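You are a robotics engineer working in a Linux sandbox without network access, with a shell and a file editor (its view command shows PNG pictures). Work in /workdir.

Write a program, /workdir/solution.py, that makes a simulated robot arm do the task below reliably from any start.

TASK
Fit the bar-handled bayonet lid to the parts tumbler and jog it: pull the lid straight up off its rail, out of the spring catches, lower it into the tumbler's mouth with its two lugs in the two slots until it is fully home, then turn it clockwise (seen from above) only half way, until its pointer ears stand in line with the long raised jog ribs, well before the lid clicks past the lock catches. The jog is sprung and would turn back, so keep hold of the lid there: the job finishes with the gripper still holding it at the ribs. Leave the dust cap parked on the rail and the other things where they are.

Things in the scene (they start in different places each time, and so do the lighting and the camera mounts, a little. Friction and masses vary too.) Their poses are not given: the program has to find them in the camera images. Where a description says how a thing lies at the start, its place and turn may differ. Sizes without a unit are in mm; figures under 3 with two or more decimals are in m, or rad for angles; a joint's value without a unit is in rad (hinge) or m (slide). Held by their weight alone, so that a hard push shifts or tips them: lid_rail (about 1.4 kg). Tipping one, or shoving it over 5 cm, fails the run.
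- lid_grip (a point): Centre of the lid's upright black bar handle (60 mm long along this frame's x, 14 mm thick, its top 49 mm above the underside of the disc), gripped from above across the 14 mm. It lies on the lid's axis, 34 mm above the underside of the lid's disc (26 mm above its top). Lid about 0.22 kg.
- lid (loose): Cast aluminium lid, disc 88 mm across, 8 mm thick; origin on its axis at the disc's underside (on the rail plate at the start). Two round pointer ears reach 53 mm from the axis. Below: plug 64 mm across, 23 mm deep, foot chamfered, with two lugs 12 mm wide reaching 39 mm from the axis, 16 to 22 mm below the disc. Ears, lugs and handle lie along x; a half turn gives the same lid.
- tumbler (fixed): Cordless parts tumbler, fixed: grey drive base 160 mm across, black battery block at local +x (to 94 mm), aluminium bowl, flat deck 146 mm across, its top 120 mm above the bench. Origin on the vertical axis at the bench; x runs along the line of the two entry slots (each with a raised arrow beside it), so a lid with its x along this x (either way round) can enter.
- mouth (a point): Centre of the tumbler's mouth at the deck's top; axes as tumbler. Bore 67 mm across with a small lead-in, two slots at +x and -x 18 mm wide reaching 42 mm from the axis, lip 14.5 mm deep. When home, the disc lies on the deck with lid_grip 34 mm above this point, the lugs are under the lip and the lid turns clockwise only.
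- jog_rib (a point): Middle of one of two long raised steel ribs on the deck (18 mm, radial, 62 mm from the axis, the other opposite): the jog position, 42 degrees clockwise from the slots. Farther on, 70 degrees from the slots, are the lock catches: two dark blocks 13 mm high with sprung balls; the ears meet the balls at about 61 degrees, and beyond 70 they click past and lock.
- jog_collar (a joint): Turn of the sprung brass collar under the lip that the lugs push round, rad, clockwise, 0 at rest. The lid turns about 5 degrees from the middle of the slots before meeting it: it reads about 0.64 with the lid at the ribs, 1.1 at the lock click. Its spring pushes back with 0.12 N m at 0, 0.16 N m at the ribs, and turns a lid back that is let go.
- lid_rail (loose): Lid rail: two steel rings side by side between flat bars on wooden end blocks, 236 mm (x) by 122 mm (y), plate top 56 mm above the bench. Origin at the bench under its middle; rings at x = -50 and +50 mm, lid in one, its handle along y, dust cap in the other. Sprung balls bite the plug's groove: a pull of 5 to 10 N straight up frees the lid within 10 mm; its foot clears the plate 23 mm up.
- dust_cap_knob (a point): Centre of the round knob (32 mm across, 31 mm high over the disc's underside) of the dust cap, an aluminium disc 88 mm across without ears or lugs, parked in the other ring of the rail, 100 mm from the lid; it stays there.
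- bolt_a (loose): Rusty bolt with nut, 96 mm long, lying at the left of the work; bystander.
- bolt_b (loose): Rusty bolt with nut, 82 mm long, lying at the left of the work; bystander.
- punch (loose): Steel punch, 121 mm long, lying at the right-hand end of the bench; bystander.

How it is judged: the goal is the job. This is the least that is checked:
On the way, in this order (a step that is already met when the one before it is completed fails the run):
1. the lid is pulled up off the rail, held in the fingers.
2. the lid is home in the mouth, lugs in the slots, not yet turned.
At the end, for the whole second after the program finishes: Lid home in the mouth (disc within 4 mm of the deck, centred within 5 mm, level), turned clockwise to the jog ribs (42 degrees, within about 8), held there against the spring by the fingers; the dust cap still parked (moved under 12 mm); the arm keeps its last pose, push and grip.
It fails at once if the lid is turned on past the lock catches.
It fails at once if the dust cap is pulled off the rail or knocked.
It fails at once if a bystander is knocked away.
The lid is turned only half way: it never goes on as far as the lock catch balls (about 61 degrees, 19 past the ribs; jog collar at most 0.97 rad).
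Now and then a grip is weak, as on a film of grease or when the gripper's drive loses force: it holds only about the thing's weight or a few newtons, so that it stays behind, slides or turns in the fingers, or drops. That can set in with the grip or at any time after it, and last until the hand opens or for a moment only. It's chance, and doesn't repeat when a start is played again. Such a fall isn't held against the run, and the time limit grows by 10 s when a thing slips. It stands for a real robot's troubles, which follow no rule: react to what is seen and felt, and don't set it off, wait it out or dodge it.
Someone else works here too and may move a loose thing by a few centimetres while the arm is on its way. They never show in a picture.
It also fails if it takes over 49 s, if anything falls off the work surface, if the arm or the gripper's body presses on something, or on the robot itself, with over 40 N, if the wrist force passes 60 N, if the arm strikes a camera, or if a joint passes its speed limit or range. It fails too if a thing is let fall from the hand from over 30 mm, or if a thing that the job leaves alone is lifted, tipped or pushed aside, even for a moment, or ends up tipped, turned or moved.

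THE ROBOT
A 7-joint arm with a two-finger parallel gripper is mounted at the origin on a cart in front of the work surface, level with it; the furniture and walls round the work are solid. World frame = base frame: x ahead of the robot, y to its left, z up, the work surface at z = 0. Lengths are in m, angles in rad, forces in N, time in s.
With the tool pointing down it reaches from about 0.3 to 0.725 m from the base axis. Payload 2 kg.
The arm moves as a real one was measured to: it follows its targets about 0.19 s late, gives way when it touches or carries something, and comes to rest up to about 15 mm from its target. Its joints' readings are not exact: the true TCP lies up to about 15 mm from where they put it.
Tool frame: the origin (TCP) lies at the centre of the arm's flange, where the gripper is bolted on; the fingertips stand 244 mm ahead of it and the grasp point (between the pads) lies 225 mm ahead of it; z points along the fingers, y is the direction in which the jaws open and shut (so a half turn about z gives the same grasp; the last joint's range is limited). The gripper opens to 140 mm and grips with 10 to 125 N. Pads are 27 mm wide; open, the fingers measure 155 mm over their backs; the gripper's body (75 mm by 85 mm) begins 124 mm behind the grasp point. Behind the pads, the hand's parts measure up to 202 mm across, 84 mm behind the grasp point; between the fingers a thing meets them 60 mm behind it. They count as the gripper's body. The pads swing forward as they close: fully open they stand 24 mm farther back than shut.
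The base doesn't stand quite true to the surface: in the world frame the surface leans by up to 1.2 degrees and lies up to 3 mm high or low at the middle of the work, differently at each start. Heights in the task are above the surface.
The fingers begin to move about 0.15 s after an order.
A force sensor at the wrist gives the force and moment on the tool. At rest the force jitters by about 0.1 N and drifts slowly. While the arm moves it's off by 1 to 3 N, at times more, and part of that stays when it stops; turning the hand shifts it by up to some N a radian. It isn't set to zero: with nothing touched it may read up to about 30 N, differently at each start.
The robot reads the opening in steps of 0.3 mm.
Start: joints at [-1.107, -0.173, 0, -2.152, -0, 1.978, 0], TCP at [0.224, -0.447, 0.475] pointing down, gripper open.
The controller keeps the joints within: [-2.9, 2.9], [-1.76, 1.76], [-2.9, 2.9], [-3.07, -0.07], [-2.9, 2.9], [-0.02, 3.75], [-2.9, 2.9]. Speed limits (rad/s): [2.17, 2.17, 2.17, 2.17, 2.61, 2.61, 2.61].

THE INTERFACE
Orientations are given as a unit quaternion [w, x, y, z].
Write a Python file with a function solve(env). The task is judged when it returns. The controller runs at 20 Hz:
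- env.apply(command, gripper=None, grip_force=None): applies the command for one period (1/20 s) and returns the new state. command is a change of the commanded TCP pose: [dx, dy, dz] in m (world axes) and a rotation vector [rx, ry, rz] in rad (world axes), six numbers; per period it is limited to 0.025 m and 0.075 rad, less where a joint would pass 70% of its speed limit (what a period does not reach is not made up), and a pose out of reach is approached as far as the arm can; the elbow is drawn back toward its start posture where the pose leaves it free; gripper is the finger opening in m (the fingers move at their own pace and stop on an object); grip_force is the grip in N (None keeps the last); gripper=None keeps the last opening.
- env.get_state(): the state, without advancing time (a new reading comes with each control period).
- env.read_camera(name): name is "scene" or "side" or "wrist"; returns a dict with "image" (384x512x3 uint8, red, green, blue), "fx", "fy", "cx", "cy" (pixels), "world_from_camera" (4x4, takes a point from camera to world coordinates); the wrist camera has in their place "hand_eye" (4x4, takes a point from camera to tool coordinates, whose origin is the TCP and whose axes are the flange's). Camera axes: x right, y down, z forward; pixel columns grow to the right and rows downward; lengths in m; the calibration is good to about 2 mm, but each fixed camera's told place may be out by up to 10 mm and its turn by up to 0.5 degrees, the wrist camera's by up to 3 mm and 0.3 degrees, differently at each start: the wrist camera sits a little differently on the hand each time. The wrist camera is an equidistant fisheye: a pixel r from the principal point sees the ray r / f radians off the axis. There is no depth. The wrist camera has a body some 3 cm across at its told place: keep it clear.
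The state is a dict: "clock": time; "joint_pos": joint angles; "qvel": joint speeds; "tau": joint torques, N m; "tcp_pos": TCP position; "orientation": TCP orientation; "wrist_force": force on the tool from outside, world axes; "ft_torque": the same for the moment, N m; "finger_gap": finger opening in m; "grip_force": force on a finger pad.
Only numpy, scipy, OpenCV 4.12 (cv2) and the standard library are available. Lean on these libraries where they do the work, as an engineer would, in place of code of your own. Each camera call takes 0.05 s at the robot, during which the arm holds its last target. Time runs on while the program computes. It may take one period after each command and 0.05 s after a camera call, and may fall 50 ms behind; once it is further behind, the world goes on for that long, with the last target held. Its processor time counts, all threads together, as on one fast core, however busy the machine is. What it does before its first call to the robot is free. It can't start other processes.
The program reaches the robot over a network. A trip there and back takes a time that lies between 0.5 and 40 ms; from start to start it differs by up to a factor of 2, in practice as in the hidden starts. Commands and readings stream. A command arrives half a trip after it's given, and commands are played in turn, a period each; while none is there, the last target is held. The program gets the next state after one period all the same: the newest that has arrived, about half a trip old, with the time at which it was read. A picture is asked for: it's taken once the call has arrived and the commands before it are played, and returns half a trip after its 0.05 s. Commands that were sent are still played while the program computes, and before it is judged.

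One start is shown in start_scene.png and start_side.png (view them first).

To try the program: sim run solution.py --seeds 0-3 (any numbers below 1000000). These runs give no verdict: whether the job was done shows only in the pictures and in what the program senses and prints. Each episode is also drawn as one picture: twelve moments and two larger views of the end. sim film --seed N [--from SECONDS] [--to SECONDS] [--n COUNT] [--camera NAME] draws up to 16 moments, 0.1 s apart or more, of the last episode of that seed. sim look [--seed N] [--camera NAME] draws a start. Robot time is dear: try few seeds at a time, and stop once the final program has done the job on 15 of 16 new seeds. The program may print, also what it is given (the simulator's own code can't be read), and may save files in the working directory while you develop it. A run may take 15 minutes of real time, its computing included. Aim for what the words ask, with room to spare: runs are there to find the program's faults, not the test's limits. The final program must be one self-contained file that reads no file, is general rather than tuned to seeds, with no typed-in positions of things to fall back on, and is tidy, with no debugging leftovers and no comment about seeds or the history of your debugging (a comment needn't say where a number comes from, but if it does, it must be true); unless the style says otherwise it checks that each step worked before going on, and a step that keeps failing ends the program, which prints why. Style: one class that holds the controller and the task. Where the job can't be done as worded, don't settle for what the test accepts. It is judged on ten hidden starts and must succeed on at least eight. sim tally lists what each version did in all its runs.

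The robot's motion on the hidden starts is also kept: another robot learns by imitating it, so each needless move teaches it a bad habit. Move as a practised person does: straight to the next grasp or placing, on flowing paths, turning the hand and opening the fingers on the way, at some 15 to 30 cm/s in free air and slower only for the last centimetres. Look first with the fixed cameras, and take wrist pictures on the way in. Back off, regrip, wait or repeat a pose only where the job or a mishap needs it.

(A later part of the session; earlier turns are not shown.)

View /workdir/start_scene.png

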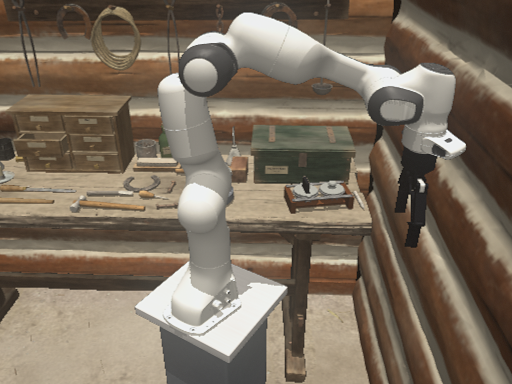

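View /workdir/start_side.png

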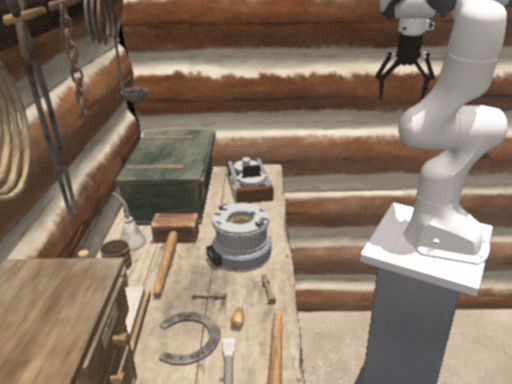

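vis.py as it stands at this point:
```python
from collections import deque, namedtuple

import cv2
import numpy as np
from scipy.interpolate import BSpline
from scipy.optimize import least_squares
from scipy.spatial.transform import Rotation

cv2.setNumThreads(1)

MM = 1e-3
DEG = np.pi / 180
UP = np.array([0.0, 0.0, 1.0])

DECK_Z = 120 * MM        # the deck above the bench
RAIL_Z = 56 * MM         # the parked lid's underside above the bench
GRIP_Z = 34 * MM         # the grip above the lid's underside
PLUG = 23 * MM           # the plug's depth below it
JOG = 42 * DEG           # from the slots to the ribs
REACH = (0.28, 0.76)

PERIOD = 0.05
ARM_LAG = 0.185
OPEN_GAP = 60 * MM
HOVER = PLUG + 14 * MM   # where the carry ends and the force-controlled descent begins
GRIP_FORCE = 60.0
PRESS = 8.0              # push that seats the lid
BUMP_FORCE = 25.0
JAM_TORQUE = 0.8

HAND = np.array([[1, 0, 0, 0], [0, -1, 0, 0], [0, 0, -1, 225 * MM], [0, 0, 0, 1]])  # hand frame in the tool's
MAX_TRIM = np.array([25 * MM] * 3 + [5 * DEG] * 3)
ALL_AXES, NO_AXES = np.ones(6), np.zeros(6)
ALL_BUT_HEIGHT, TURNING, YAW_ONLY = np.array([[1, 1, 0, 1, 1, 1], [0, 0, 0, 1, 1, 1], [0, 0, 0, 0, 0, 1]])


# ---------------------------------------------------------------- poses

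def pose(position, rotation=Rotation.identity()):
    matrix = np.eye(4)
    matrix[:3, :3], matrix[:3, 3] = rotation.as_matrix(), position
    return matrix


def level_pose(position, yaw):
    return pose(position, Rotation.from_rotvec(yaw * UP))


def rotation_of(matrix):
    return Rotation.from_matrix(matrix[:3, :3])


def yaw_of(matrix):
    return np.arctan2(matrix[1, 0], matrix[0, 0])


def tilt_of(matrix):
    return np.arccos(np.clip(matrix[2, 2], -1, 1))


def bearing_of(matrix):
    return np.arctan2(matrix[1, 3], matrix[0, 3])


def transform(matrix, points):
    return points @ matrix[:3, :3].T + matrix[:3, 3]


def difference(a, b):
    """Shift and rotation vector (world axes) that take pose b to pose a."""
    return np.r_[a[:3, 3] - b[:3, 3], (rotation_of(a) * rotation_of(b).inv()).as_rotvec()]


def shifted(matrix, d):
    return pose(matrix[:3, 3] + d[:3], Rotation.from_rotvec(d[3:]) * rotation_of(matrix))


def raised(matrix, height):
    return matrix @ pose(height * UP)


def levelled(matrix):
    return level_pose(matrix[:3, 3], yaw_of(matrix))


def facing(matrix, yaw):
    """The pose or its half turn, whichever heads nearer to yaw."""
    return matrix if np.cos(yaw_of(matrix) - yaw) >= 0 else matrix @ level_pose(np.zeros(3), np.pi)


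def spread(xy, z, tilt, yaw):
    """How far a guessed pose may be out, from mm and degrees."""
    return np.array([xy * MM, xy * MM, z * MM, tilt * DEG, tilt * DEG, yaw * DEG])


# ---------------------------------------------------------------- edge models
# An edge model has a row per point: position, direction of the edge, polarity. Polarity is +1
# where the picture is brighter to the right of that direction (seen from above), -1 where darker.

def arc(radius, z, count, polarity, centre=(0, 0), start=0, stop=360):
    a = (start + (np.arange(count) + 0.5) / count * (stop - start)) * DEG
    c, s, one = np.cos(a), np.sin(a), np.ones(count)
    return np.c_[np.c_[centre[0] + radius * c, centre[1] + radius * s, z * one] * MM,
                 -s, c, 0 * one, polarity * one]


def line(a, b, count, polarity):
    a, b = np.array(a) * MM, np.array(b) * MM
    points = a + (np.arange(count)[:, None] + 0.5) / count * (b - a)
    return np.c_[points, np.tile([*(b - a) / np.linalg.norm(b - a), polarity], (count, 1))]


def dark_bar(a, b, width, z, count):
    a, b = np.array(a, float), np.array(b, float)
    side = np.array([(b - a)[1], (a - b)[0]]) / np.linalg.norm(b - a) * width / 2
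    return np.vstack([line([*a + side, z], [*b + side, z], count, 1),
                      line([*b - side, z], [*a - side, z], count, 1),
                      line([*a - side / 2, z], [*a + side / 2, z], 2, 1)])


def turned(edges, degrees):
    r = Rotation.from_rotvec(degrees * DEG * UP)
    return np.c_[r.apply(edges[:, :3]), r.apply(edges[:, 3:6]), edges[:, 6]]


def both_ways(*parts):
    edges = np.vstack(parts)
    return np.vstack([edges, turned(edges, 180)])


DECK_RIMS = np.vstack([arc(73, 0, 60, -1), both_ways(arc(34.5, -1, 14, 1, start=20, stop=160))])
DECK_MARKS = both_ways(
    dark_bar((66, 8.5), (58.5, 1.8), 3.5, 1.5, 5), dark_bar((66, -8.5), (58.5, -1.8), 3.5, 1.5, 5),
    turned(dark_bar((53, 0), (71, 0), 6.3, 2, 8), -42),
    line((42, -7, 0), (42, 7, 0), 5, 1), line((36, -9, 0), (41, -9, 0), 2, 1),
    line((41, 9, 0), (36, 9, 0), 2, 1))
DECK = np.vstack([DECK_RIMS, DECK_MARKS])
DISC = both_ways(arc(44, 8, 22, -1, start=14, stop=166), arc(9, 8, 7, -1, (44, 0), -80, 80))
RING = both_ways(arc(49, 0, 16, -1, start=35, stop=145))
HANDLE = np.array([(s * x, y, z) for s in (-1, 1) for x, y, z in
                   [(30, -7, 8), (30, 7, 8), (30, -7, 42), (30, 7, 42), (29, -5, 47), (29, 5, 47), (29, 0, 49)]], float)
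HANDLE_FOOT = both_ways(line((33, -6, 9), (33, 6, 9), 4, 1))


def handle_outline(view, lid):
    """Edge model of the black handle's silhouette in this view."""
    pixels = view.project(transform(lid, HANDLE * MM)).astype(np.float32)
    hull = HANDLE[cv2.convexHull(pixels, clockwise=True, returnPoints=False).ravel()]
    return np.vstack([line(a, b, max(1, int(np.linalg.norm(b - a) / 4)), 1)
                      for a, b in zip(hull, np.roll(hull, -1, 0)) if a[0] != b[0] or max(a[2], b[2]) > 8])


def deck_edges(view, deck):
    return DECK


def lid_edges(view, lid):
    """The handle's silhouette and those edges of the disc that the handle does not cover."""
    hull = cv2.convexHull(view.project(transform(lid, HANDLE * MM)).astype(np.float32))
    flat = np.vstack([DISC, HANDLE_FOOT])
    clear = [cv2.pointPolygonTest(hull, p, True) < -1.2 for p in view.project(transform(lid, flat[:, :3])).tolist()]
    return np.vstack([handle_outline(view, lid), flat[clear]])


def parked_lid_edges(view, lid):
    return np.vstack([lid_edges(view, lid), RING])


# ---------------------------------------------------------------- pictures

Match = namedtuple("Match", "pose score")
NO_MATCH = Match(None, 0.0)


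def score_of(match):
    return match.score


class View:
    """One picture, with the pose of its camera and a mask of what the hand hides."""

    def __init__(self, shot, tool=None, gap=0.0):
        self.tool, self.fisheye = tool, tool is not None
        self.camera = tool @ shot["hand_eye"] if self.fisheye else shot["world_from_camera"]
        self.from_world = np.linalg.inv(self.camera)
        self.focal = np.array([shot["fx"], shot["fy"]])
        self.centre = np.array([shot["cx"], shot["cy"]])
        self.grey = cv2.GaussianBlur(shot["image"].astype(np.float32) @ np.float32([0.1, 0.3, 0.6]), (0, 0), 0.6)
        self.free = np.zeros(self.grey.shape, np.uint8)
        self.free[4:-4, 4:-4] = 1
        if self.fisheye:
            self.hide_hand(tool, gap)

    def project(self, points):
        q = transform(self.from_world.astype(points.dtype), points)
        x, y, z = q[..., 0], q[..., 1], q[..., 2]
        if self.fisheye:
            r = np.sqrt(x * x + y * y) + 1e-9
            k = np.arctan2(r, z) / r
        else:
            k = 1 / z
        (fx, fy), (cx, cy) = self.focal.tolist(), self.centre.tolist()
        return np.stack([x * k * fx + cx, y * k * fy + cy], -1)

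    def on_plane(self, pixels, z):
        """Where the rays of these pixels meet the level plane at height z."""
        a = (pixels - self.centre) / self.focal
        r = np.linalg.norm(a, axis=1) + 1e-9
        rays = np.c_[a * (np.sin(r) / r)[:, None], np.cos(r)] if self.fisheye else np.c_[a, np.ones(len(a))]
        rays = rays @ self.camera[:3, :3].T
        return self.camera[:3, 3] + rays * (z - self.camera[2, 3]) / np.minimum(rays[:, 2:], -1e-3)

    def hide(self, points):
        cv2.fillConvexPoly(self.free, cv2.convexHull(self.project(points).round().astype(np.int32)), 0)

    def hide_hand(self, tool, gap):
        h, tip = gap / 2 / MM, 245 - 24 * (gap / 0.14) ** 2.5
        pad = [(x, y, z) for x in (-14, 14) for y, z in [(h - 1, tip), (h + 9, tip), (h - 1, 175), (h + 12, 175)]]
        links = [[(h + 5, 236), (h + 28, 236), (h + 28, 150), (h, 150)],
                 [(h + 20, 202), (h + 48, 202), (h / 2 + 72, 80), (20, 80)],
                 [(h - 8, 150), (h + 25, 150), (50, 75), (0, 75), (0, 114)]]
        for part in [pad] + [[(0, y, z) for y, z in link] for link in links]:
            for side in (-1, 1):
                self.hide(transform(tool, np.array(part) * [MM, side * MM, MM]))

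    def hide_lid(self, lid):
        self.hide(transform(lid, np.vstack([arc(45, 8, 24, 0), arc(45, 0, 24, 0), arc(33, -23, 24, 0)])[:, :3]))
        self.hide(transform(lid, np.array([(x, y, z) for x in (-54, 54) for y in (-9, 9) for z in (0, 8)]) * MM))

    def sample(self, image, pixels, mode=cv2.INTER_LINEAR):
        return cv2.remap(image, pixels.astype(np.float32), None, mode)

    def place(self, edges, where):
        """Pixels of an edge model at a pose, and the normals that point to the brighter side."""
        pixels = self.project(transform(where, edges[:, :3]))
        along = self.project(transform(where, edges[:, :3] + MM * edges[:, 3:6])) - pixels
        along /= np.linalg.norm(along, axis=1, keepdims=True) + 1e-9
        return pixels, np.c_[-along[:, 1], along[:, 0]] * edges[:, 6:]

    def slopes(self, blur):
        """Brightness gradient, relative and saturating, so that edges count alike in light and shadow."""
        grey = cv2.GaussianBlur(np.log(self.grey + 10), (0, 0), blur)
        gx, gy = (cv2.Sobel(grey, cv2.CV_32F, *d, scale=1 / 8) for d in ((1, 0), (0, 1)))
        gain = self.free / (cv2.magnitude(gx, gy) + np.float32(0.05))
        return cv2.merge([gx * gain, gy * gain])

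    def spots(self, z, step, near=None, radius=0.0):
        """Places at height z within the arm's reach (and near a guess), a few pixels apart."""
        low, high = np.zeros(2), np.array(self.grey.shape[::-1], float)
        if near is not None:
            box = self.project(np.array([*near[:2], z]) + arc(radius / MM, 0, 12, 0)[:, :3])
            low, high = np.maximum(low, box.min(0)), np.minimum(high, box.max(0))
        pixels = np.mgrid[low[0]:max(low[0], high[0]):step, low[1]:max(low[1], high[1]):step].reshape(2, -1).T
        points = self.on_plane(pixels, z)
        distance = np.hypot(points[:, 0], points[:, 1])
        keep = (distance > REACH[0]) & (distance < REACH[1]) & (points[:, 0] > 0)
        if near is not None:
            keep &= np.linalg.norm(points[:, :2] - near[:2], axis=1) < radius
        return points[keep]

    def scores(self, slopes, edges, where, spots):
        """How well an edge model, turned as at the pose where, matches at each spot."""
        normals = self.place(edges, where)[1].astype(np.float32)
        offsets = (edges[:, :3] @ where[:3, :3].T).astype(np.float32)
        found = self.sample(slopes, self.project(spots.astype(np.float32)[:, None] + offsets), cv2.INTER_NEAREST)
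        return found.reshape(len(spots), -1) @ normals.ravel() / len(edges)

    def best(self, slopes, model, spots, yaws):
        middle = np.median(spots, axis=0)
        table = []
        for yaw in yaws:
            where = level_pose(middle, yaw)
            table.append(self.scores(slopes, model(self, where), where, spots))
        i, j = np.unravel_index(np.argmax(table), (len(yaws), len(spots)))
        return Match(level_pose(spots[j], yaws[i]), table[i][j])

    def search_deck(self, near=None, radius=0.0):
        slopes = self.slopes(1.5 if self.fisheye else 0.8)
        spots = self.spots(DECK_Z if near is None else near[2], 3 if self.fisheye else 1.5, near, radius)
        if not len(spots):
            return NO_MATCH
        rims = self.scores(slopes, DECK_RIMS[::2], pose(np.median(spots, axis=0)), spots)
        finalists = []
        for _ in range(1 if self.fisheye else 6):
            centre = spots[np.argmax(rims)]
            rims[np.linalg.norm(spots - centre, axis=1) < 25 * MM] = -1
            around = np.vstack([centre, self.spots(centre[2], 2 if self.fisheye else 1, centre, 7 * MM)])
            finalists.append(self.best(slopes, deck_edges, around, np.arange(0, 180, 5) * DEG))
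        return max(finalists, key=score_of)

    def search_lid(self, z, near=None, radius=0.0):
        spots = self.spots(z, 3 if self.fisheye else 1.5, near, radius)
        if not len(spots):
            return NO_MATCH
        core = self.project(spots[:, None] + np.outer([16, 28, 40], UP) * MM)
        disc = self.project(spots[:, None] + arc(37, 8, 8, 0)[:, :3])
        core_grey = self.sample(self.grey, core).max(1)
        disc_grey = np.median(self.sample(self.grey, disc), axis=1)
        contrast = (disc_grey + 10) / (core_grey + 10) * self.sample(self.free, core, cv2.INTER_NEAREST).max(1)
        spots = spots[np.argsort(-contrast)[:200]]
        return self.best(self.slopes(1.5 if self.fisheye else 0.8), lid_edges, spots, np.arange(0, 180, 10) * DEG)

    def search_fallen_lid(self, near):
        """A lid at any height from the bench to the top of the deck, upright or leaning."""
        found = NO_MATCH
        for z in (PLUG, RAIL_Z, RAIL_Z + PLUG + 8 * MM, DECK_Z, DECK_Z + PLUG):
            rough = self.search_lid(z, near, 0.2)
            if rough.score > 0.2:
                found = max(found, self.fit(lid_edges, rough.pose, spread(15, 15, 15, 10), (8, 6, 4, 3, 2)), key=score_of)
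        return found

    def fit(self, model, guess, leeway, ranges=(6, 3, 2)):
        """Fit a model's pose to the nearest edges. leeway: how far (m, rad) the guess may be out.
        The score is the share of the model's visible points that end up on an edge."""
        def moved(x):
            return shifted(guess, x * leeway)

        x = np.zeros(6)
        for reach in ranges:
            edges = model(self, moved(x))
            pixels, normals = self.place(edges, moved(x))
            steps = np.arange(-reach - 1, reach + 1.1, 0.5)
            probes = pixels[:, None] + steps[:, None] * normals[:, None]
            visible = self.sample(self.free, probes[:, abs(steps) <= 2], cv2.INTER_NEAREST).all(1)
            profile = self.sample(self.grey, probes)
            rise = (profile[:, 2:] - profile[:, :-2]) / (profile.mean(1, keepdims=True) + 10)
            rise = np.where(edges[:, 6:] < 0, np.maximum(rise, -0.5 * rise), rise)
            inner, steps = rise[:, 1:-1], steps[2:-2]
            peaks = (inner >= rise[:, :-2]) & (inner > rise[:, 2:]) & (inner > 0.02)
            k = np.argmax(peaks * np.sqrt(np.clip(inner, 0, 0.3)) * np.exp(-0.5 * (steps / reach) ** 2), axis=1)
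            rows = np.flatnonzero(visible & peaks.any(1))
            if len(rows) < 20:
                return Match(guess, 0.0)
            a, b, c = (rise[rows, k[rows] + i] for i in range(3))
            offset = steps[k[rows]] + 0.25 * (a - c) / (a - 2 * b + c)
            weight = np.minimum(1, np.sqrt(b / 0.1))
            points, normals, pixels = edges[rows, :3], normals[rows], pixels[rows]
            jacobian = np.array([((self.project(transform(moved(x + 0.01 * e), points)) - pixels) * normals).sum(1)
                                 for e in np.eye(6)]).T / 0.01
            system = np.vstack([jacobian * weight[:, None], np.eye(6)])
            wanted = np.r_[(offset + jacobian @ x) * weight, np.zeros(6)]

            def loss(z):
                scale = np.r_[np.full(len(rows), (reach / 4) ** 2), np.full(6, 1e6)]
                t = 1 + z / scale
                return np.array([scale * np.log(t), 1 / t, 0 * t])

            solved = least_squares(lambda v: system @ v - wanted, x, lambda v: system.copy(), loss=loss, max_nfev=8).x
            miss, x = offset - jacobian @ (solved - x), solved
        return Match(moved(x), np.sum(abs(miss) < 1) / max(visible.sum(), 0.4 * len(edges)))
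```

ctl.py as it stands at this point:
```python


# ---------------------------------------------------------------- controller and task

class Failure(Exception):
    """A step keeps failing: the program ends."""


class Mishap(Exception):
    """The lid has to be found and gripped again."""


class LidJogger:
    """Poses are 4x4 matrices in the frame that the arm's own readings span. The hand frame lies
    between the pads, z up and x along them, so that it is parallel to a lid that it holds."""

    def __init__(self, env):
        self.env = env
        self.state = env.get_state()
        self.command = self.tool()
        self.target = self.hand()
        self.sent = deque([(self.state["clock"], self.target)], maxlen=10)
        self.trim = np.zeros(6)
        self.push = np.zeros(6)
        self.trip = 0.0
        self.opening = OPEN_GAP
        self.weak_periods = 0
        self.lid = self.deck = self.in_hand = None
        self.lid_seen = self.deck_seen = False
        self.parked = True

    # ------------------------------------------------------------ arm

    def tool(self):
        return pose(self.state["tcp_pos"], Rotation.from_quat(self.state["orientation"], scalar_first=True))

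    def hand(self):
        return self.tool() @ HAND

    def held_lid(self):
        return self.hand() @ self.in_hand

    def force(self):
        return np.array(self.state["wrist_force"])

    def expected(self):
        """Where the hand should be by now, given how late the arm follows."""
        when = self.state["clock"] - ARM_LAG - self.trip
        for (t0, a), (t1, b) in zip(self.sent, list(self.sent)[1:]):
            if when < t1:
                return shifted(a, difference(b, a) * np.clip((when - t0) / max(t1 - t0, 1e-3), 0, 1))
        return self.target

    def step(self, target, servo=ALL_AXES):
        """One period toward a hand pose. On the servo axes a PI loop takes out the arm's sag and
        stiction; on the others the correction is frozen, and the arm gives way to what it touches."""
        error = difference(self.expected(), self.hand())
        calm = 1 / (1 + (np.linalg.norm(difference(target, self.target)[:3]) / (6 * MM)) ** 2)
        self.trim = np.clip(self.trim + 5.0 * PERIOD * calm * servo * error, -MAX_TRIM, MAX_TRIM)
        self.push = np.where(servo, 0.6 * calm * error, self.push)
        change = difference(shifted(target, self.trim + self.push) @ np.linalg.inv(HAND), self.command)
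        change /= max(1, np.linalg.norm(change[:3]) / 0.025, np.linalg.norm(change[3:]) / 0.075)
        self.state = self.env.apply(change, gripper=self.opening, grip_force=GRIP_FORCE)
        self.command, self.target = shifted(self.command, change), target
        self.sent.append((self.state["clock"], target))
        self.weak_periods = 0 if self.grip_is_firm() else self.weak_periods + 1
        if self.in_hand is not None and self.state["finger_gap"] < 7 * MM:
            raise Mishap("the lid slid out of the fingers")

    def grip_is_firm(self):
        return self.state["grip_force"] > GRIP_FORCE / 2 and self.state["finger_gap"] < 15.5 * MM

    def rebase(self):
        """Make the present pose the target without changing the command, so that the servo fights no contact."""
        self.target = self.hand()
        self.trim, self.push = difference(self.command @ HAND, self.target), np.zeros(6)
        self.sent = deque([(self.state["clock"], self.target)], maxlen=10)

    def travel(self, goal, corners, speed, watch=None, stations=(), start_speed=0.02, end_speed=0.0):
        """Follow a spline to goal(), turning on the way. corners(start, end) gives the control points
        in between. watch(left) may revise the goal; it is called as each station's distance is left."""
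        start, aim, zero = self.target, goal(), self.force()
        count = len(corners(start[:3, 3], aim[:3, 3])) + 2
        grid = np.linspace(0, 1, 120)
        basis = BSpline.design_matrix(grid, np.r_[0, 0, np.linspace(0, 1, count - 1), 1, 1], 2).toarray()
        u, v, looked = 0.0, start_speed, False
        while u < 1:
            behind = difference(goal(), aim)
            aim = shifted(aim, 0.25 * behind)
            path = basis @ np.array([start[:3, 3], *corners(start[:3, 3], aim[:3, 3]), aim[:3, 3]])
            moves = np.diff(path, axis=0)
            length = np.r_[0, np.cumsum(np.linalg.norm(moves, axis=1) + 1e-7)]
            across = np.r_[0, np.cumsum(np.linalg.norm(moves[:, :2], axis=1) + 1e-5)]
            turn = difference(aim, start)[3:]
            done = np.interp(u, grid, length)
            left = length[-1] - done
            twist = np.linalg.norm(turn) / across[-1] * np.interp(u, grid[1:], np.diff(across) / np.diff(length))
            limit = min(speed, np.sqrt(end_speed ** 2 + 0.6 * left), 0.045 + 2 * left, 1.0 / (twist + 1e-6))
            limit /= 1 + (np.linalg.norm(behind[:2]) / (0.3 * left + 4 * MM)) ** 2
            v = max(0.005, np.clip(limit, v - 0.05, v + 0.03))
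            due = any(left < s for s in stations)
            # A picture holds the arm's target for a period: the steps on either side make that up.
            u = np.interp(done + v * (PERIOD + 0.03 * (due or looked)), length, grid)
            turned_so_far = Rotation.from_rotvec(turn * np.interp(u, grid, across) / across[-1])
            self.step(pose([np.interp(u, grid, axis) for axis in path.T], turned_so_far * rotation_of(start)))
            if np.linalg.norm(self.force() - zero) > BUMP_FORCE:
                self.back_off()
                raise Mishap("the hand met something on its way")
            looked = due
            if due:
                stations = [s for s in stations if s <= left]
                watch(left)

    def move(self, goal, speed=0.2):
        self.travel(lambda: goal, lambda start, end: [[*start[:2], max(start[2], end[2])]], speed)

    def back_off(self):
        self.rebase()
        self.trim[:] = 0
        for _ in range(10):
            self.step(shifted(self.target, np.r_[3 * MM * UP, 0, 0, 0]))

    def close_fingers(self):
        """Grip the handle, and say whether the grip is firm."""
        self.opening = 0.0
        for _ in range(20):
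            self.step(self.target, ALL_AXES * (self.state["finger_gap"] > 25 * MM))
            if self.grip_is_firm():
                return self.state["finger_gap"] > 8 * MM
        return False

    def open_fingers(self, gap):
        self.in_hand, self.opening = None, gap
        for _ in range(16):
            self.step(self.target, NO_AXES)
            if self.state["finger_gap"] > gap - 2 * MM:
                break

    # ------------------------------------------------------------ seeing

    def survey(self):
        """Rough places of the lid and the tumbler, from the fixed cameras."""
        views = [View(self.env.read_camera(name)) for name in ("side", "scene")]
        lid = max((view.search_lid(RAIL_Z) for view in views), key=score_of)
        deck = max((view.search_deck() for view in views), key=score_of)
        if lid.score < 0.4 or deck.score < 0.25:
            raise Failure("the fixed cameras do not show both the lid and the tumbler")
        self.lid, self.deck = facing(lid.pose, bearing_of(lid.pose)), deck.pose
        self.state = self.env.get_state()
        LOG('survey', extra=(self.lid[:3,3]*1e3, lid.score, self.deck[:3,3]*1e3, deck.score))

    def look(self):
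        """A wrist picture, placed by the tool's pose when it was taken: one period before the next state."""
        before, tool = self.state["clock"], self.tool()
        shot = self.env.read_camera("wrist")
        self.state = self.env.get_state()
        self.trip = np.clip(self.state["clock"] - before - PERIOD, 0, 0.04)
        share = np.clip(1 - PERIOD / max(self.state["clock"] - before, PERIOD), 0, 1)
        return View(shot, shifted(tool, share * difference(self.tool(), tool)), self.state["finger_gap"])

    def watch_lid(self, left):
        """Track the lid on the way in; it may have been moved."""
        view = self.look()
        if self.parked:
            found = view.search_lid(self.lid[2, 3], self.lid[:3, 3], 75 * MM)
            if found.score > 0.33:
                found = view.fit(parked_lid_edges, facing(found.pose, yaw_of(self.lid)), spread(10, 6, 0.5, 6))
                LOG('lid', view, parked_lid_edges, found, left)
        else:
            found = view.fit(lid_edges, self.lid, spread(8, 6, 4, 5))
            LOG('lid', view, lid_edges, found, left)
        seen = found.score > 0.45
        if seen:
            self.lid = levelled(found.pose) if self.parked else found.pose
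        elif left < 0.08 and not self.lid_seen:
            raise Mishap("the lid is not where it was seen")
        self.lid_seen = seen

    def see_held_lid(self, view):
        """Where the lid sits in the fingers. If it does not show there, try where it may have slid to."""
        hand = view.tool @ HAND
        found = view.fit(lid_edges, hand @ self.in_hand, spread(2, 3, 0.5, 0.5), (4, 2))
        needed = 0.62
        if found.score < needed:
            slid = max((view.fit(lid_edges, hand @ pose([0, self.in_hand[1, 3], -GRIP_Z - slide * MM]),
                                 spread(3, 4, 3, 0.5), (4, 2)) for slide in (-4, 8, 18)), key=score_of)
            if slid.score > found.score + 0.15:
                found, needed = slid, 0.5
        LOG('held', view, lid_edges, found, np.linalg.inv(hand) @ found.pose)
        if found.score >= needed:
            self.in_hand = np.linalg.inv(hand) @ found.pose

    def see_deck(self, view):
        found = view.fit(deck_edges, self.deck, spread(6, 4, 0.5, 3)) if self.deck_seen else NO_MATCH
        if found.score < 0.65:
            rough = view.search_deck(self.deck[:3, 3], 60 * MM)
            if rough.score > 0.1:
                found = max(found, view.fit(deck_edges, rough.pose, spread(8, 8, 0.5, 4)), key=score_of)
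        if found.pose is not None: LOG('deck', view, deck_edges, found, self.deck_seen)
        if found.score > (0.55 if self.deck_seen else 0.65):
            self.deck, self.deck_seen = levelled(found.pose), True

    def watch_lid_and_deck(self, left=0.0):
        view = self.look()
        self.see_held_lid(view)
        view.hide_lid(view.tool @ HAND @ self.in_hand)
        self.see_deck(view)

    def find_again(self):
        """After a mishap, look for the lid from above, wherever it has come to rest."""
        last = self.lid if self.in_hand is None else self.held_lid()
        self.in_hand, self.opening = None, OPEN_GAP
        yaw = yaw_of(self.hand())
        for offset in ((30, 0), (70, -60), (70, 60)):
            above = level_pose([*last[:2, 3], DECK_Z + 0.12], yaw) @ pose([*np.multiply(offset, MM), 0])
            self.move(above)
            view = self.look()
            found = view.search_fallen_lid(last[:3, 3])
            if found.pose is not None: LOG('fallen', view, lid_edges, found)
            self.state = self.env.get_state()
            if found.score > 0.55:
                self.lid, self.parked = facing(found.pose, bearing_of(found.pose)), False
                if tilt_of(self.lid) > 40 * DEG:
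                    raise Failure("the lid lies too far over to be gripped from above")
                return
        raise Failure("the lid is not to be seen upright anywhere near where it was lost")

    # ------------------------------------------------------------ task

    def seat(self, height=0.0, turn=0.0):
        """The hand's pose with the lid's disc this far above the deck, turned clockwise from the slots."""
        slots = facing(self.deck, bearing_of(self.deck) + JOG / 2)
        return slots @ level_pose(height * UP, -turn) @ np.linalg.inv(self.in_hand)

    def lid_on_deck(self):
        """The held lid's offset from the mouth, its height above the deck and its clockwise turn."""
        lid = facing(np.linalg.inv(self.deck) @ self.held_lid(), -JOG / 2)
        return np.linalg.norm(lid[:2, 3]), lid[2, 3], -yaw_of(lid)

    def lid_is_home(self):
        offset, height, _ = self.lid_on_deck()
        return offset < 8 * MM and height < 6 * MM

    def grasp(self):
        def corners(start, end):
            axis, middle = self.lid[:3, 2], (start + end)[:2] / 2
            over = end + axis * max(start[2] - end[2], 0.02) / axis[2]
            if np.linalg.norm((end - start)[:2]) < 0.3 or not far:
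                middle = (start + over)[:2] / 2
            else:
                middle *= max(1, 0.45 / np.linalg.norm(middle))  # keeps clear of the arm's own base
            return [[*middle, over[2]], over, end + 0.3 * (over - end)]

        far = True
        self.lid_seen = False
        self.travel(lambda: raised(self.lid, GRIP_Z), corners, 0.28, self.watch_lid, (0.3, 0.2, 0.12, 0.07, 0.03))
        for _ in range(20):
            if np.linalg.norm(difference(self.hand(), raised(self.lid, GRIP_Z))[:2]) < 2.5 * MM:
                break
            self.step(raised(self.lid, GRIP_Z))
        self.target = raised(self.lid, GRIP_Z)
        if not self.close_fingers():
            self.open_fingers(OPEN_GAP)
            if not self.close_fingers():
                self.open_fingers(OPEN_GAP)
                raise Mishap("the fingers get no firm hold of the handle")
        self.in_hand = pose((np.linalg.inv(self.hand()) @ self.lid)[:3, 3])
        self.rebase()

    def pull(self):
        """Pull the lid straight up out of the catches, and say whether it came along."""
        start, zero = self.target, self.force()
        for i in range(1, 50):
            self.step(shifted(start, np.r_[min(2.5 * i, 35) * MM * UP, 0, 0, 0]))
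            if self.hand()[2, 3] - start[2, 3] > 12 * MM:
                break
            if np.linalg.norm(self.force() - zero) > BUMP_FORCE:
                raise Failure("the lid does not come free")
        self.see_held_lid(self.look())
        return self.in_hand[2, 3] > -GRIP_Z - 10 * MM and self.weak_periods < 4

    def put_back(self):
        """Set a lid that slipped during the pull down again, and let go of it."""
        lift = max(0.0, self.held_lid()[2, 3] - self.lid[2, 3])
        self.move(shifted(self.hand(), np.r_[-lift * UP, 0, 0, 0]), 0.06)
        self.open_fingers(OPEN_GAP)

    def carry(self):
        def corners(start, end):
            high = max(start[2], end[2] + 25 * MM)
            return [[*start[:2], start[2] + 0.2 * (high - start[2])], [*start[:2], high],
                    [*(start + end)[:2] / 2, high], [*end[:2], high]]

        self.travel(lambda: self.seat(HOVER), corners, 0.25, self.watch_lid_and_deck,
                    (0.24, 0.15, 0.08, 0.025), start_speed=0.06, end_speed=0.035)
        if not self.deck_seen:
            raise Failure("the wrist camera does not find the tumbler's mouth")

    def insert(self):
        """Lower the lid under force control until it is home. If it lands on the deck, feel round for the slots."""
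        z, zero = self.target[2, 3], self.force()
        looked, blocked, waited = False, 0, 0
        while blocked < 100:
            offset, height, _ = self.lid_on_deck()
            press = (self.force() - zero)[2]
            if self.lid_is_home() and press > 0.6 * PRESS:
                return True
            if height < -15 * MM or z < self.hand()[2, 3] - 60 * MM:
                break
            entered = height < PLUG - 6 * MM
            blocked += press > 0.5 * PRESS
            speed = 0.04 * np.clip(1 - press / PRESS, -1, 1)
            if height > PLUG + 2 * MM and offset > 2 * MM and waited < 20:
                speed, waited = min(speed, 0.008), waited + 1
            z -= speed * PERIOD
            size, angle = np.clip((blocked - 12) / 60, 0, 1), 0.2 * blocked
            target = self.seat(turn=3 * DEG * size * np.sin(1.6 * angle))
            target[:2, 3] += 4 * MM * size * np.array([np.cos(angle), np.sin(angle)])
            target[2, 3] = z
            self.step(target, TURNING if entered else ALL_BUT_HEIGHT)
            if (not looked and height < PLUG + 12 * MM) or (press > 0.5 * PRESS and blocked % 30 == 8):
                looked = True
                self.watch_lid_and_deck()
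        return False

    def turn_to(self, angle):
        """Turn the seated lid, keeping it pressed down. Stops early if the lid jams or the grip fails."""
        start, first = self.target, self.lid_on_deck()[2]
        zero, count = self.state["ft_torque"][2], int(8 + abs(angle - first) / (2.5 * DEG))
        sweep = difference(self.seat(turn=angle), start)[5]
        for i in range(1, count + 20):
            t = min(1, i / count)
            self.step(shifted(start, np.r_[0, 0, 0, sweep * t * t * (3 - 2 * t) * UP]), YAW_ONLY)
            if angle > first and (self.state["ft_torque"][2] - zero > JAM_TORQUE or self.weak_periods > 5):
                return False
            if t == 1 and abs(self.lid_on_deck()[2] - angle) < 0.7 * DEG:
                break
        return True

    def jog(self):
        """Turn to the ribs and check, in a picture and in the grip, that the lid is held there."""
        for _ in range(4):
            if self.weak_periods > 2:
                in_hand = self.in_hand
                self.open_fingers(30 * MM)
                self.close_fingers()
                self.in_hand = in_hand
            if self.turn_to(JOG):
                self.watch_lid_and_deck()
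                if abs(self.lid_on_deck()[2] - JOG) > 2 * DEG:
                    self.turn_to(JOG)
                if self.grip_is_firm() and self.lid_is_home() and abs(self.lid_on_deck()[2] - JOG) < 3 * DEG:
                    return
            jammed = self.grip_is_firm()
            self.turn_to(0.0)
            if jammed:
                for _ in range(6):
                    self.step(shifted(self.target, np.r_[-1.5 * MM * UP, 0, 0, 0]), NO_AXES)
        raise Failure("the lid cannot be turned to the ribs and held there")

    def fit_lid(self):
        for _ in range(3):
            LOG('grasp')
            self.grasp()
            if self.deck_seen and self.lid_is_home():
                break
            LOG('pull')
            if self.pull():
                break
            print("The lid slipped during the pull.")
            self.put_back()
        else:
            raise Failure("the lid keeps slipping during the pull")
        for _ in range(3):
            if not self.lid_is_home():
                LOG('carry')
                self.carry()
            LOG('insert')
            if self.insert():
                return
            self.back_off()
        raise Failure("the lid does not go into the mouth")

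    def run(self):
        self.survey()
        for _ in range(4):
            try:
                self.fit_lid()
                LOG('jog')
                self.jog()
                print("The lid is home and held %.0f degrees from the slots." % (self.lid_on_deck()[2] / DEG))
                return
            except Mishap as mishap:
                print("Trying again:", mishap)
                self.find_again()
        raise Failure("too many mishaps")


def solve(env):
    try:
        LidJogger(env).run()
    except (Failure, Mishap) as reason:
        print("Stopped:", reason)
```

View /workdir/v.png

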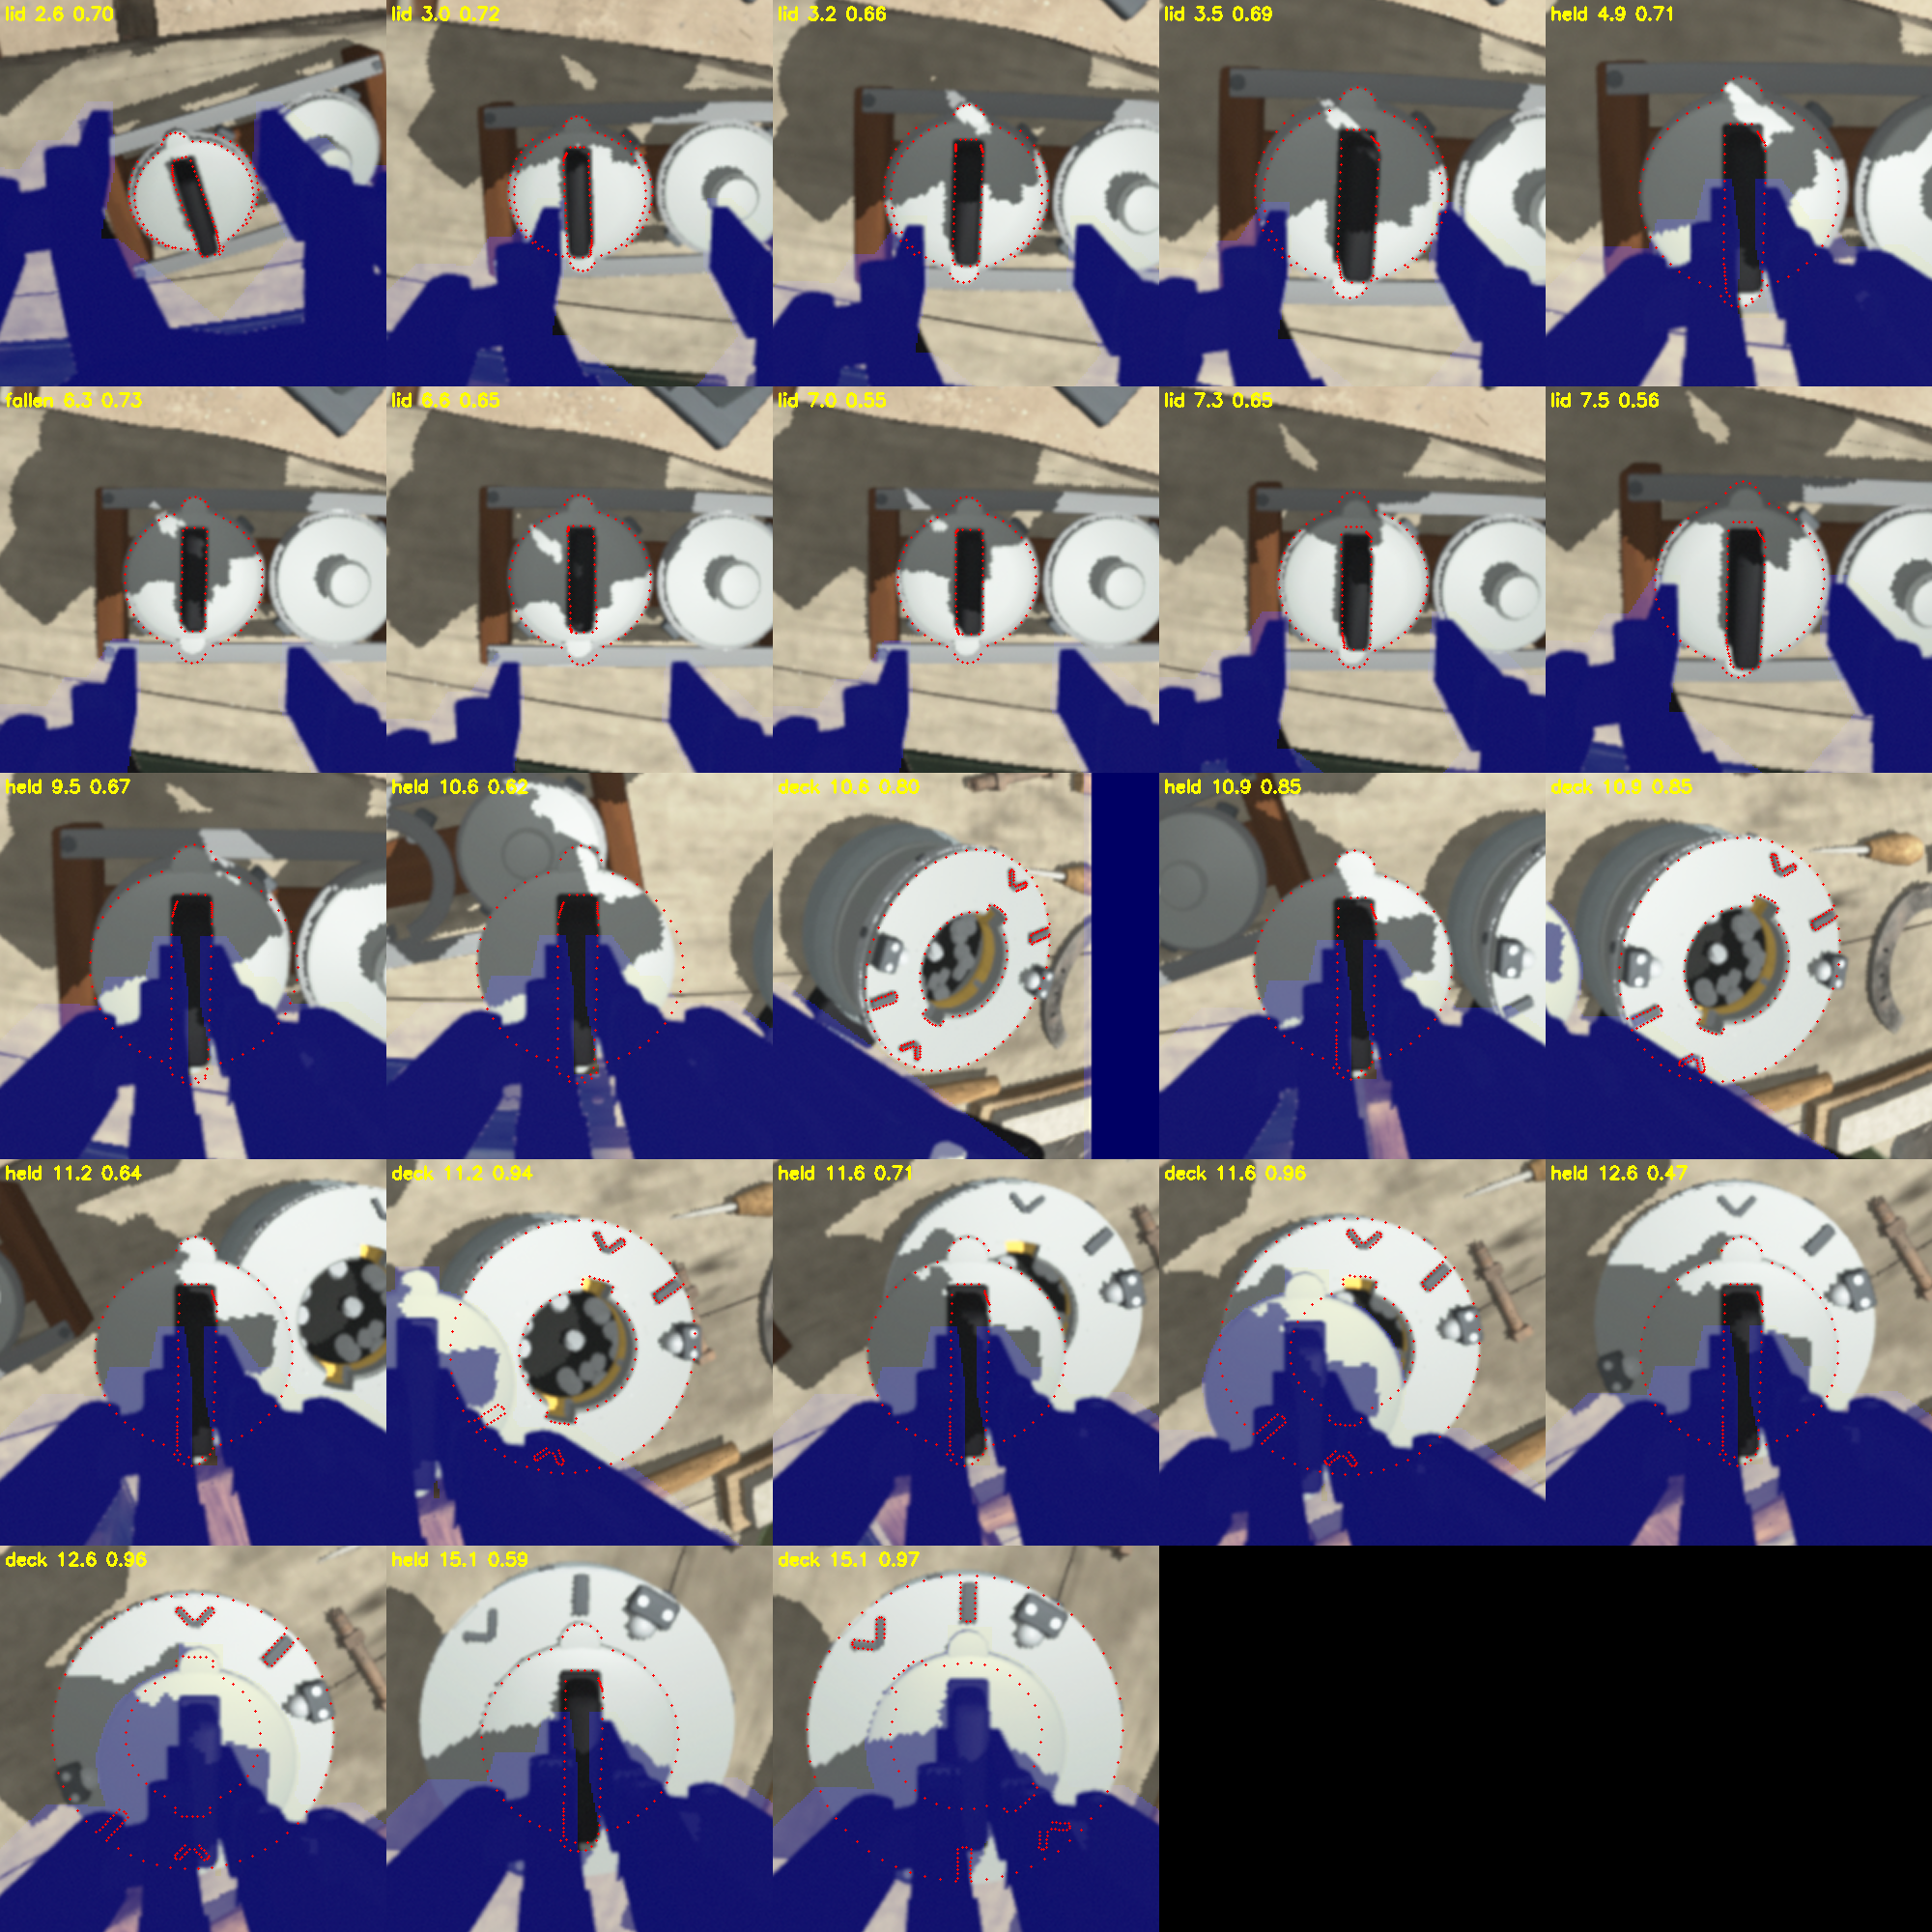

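```bash
cd /workdir; python3 - <<'E'
s=open('vis.py').read()
s=s.replace('''def spread(xy, z, tilt, yaw):
    """How far a guessed pose may be out, from mm and degrees."""
    return np.array([xy * MM, xy * MM, z * MM, tilt * DEG, tilt * DEG, yaw * DEG])
''','''def spread(xy, z, roll, pitch, yaw):
    """How far a guessed pose may be out along and about its own axes, from mm and degrees."""
    return np.array([xy * MM, xy * MM, z * MM, roll * DEG, pitch * DEG, yaw * DEG])
''')
s=s.replace("return shifted(guess, x * leeway)","return guess @ shifted(np.eye(4), x * leeway)").replace("spread(15, 15, 15, 10)","spread(15, 15, 15, 15, 10)")
s=s.replace('''ALL_AXES, NO_AXES''','''GAIN_I, GAIN_P, GAIN_D = np.array([[4, 4, 4, 1.5, 1.5, 4], [0.2, 0.2, 0.2, 0, 0, 0.3], [0.04, 0.04, 0.04, 0, 0, 0]])
ALL_AXES, NO_AXES''')
open('vis.py','w').write(s)
s=open('ctl.py').read()
def rep(a,b):
    global s
    assert a in s,a
    s=s.replace(a,b)
rep('''        self.trim = np.clip(self.trim + 5.0 * PERIOD * calm * servo * error, -MAX_TRIM, MAX_TRIM)
        self.push = np.where(servo, 0.6 * calm * error, self.push)
''','''        rate, self.error = (error - self.error) / PERIOD, error
        self.trim = np.clip(self.trim + calm * servo * GAIN_I * error * PERIOD, -MAX_TRIM, MAX_TRIM)
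        self.push = np.where(servo, calm * (GAIN_P * error + GAIN_D * rate), self.push)
''')
rep("a PI loop","a PID loop")
rep('''        self.trim = np.zeros(6)
        self.push = np.zeros(6)
''','''        self.trim, self.push, self.error = np.zeros((3, 6))
''')
rep('''        self.trim, self.push = difference(self.command @ HAND, self.target), np.zeros(6)
''','''        self.trim = difference(self.command @ HAND, self.target)
        self.push, self.error = np.zeros((2, 6))
''')
rep('> GRIP_FORCE / 2 and','> 0.75 * GRIP_FORCE and')
a=s.index("    def watch_lid(self");b=s.index("    def see_deck")
s=s[:a]+'''    def see_parked_lid(self, view, near):
        rough = view.search_lid(near[2, 3], near[:3, 3], 75 * MM)
        if rough.score < 0.33:
            return NO_MATCH
        found = view.fit(parked_lid_edges, facing(rough.pose, yaw_of(near)), spread(10, 6, 0.5, 0.5, 6))
        LOG('lid', view, parked_lid_edges, found, rough.score)
        return Match(levelled(found.pose), found.score)

    def watch_lid(self, left):
        """Track the lid on the way in; it may have been moved."""
        view = self.look()
        if self.parked:
            found = self.see_parked_lid(view, self.lid)
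        else:
            found = max((view.fit(lid_edges, raised(self.lid, dz * MM), spread(8, 8, 4, 4, 5)) for dz in (0, -12, 12)),
                        key=score_of)
            LOG('loose', view, lid_edges, found, left)
        seen = found.score > 0.45
        if seen:
            self.lid = found.pose
        elif left < 0.08 and not self.lid_seen:
            raise Mishap("the lid is not where it was seen")
        self.lid_seen = seen

    def see_held_lid(self, view):
        """Where the lid sits in the fingers: as before, unless it shows clearly better where it may have slid to."""
        hand = view.tool @ HAND
        found = view.fit(lid_edges, hand @ self.in_hand, spread(2, 3, 0.2, 0.4, 0.3), (4, 2))
        slid = max((view.fit(lid_edges, hand @ pose([*self.in_hand[:2, 3], -GRIP_Z - slide * MM]),
                             spread(3, 4, 0.2, 3, 0.3), (4, 2)) for slide in (-3, 8, 18)), key=score_of)
        LOG('held', view, lid_edges, found, np.linalg.inv(hand) @ found.pose)
        if slid.score > max(0.5, found.score + 0.15):
            LOG('SLID', view, lid_edges, slid, np.linalg.inv(hand) @ slid.pose)
            self.in_hand = np.linalg.inv(hand) @ slid.pose
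        elif found.score > 0.62:
            self.in_hand = np.linalg.inv(hand) @ found.pose

'''+s[b:]
rep("spread(6, 4, 0.5, 3)","spread(6, 4, 0.5, 0.5, 3)");rep("spread(8, 8, 0.5, 4)","spread(8, 8, 0.5, 0.5, 4)")
a=s.index("    def find_again");b=s.index("    # ------------------------------------------------------------ task")
s=s[:a]+'''    def find_again(self):
        """After a mishap, look for the lid: from here, then from above, wherever it has come to rest."""
        last = self.lid if self.in_hand is None else self.held_lid()
        self.open_fingers(OPEN_GAP)
        if self.parked and np.linalg.norm((self.hand() - self.lid)[:2, 3]) < 40 * MM:
            found = self.see_parked_lid(self.look(), self.lid)
            if found.score > 0.55 and abs(found.pose[2, 3] - self.lid[2, 3]) < 8 * MM:
                self.lid = found.pose
                return
        for x, y in ((30, 0), (70, -60), (70, 60)):
            self.move(level_pose([*last[:2, 3], DECK_Z + 0.12], yaw_of(self.hand())) @ pose([x * MM, y * MM, 0]))
            view = self.look()
            found = view.search_fallen_lid(last[:3, 3])
            if found.pose is not None: LOG('fallen', view, lid_edges, found)
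            if self.parked and found.score > 0:
                on_rail = self.see_parked_lid(view, level_pose([*found.pose[:2, 3], self.lid[2, 3]], yaw_of(self.lid)))
                on_rail_fits = on_rail.score > max(0.55, found.score - 0.12) and abs(on_rail.pose[2, 3] - self.lid[2, 3]) < 10 * MM
            self.state = self.env.get_state()
            if found.score > 0.55:
                self.parked = self.parked and on_rail_fits
                self.lid = on_rail.pose if self.parked else facing(found.pose, bearing_of(found.pose))
                if tilt_of(self.lid) > 40 * DEG:
                    raise Failure("the lid lies too far over to be gripped from above")
                return
        raise Failure("the lid is not to be seen upright anywhere near where it was lost")

'''+s[b:]
a=s.index("    def pull(self");b=s.index("    def carry")
s=s[:a]+'''    def pull(self):
        """Pull the lid straight up out of the catches, and say whether it came along."""
        start, zero = self.hand()[2, 3], self.force()
        while self.hand()[2, 3] < start + 8 * MM:
            if self.weak_periods > 2:
                return False
            if np.linalg.norm(self.force() - zero) > BUMP_FORCE or self.target[2, 3] > start + 0.09:
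                self.back_off()
                raise Failure("the lid does not come free")
            self.step(shifted(self.target, np.r_[PULL_SPEED * PERIOD * UP, 0, 0, 0]), ALL_BUT_HEIGHT)
        self.see_held_lid(self.look())
        return self.in_hand[2, 3] > -GRIP_Z - 15 * MM and self.weak_periods <= 2

    def put_back(self):
        """Set a lid that slips during the pull down again, and let go of it."""
        lift = max(0.0, self.held_lid()[2, 3] - self.lid[2, 3])
        self.in_hand = None
        self.target = shifted(self.target, np.r_[(self.hand()[2, 3] - self.target[2, 3]) * UP, 0, 0, 0])
        if lift > 5 * MM:
            self.move(shifted(self.target, np.r_[-lift * UP, 0, 0, 0]), 0.06)
        self.open_fingers(OPEN_GAP)

'''+s[b:]
rep("start_speed=0.06","start_speed=PULL_SPEED")
rep('''            if np.linalg.norm((end - start)[:2]) < 0.3 or not far:''','''            if np.linalg.norm((end - start)[:2]) < 0.3:''')
rep("        far = True\n","")
open('ctl.py','w').write(s)
E
sed -i 's/^GRIP_FORCE = 60.0/PULL_SPEED = 0.07\nGRIP_FORCE = 60.0/' vis.py
cat vis.py ctl.py harness.py > dev.py; sim run dev.py --seeds 2-5
```

```text
seed 2: ran (11.61 s, 0.13 s of it while the program computed)
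  peaks (forces smoothed over 0.04 s; joint_speed as a share of its limit): {'wrist_N': 11.32, 'joint_speed': 0.36}
  printed:
    The lid is home and held 42 degrees from the slots.
    id 19098 end 10.3
seed 3: ran (11.65 s, 0.16 s of it while the program computed)
  peaks (forces smoothed over 0.04 s; joint_speed as a share of its limit): {'wrist_N': 6.92, 'joint_speed': 0.35}
  printed:
    The lid is home and held 42 degrees from the slots.
    id 83406 end 10.3
seed 4: ran (11.68 s, 0.25 s of it while the program computed)
  peaks (forces smoothed over 0.04 s; joint_speed as a share of its limit): {'wrist_N': 9.02, 'joint_speed': 0.36}
  printed:
    The lid is home and held 42 degrees from the slots.
    id 14945 end 10.4
seed 5: ran (11.29 s, 0.21 s of it while the program computed)
  peaks (forces smoothed over 0.04 s; joint_speed as a share of its limit): {'wrist_N': 6.35, 'joint_speed': 0.36}
  printed:
    The lid is home and held 42 degrees from the slots.
    id 45033 end 10.0
seed 2 drawn, picture: /workdir/pics/film_20_2.png
seed 3 drawn, picture: /workdir/pics/film_20_3.png
seed 4 drawn, picture: /workdir/pics/film_20_4.png
seed 5 drawn, picture: /workdir/pics/film_20_5.png
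4 run
```

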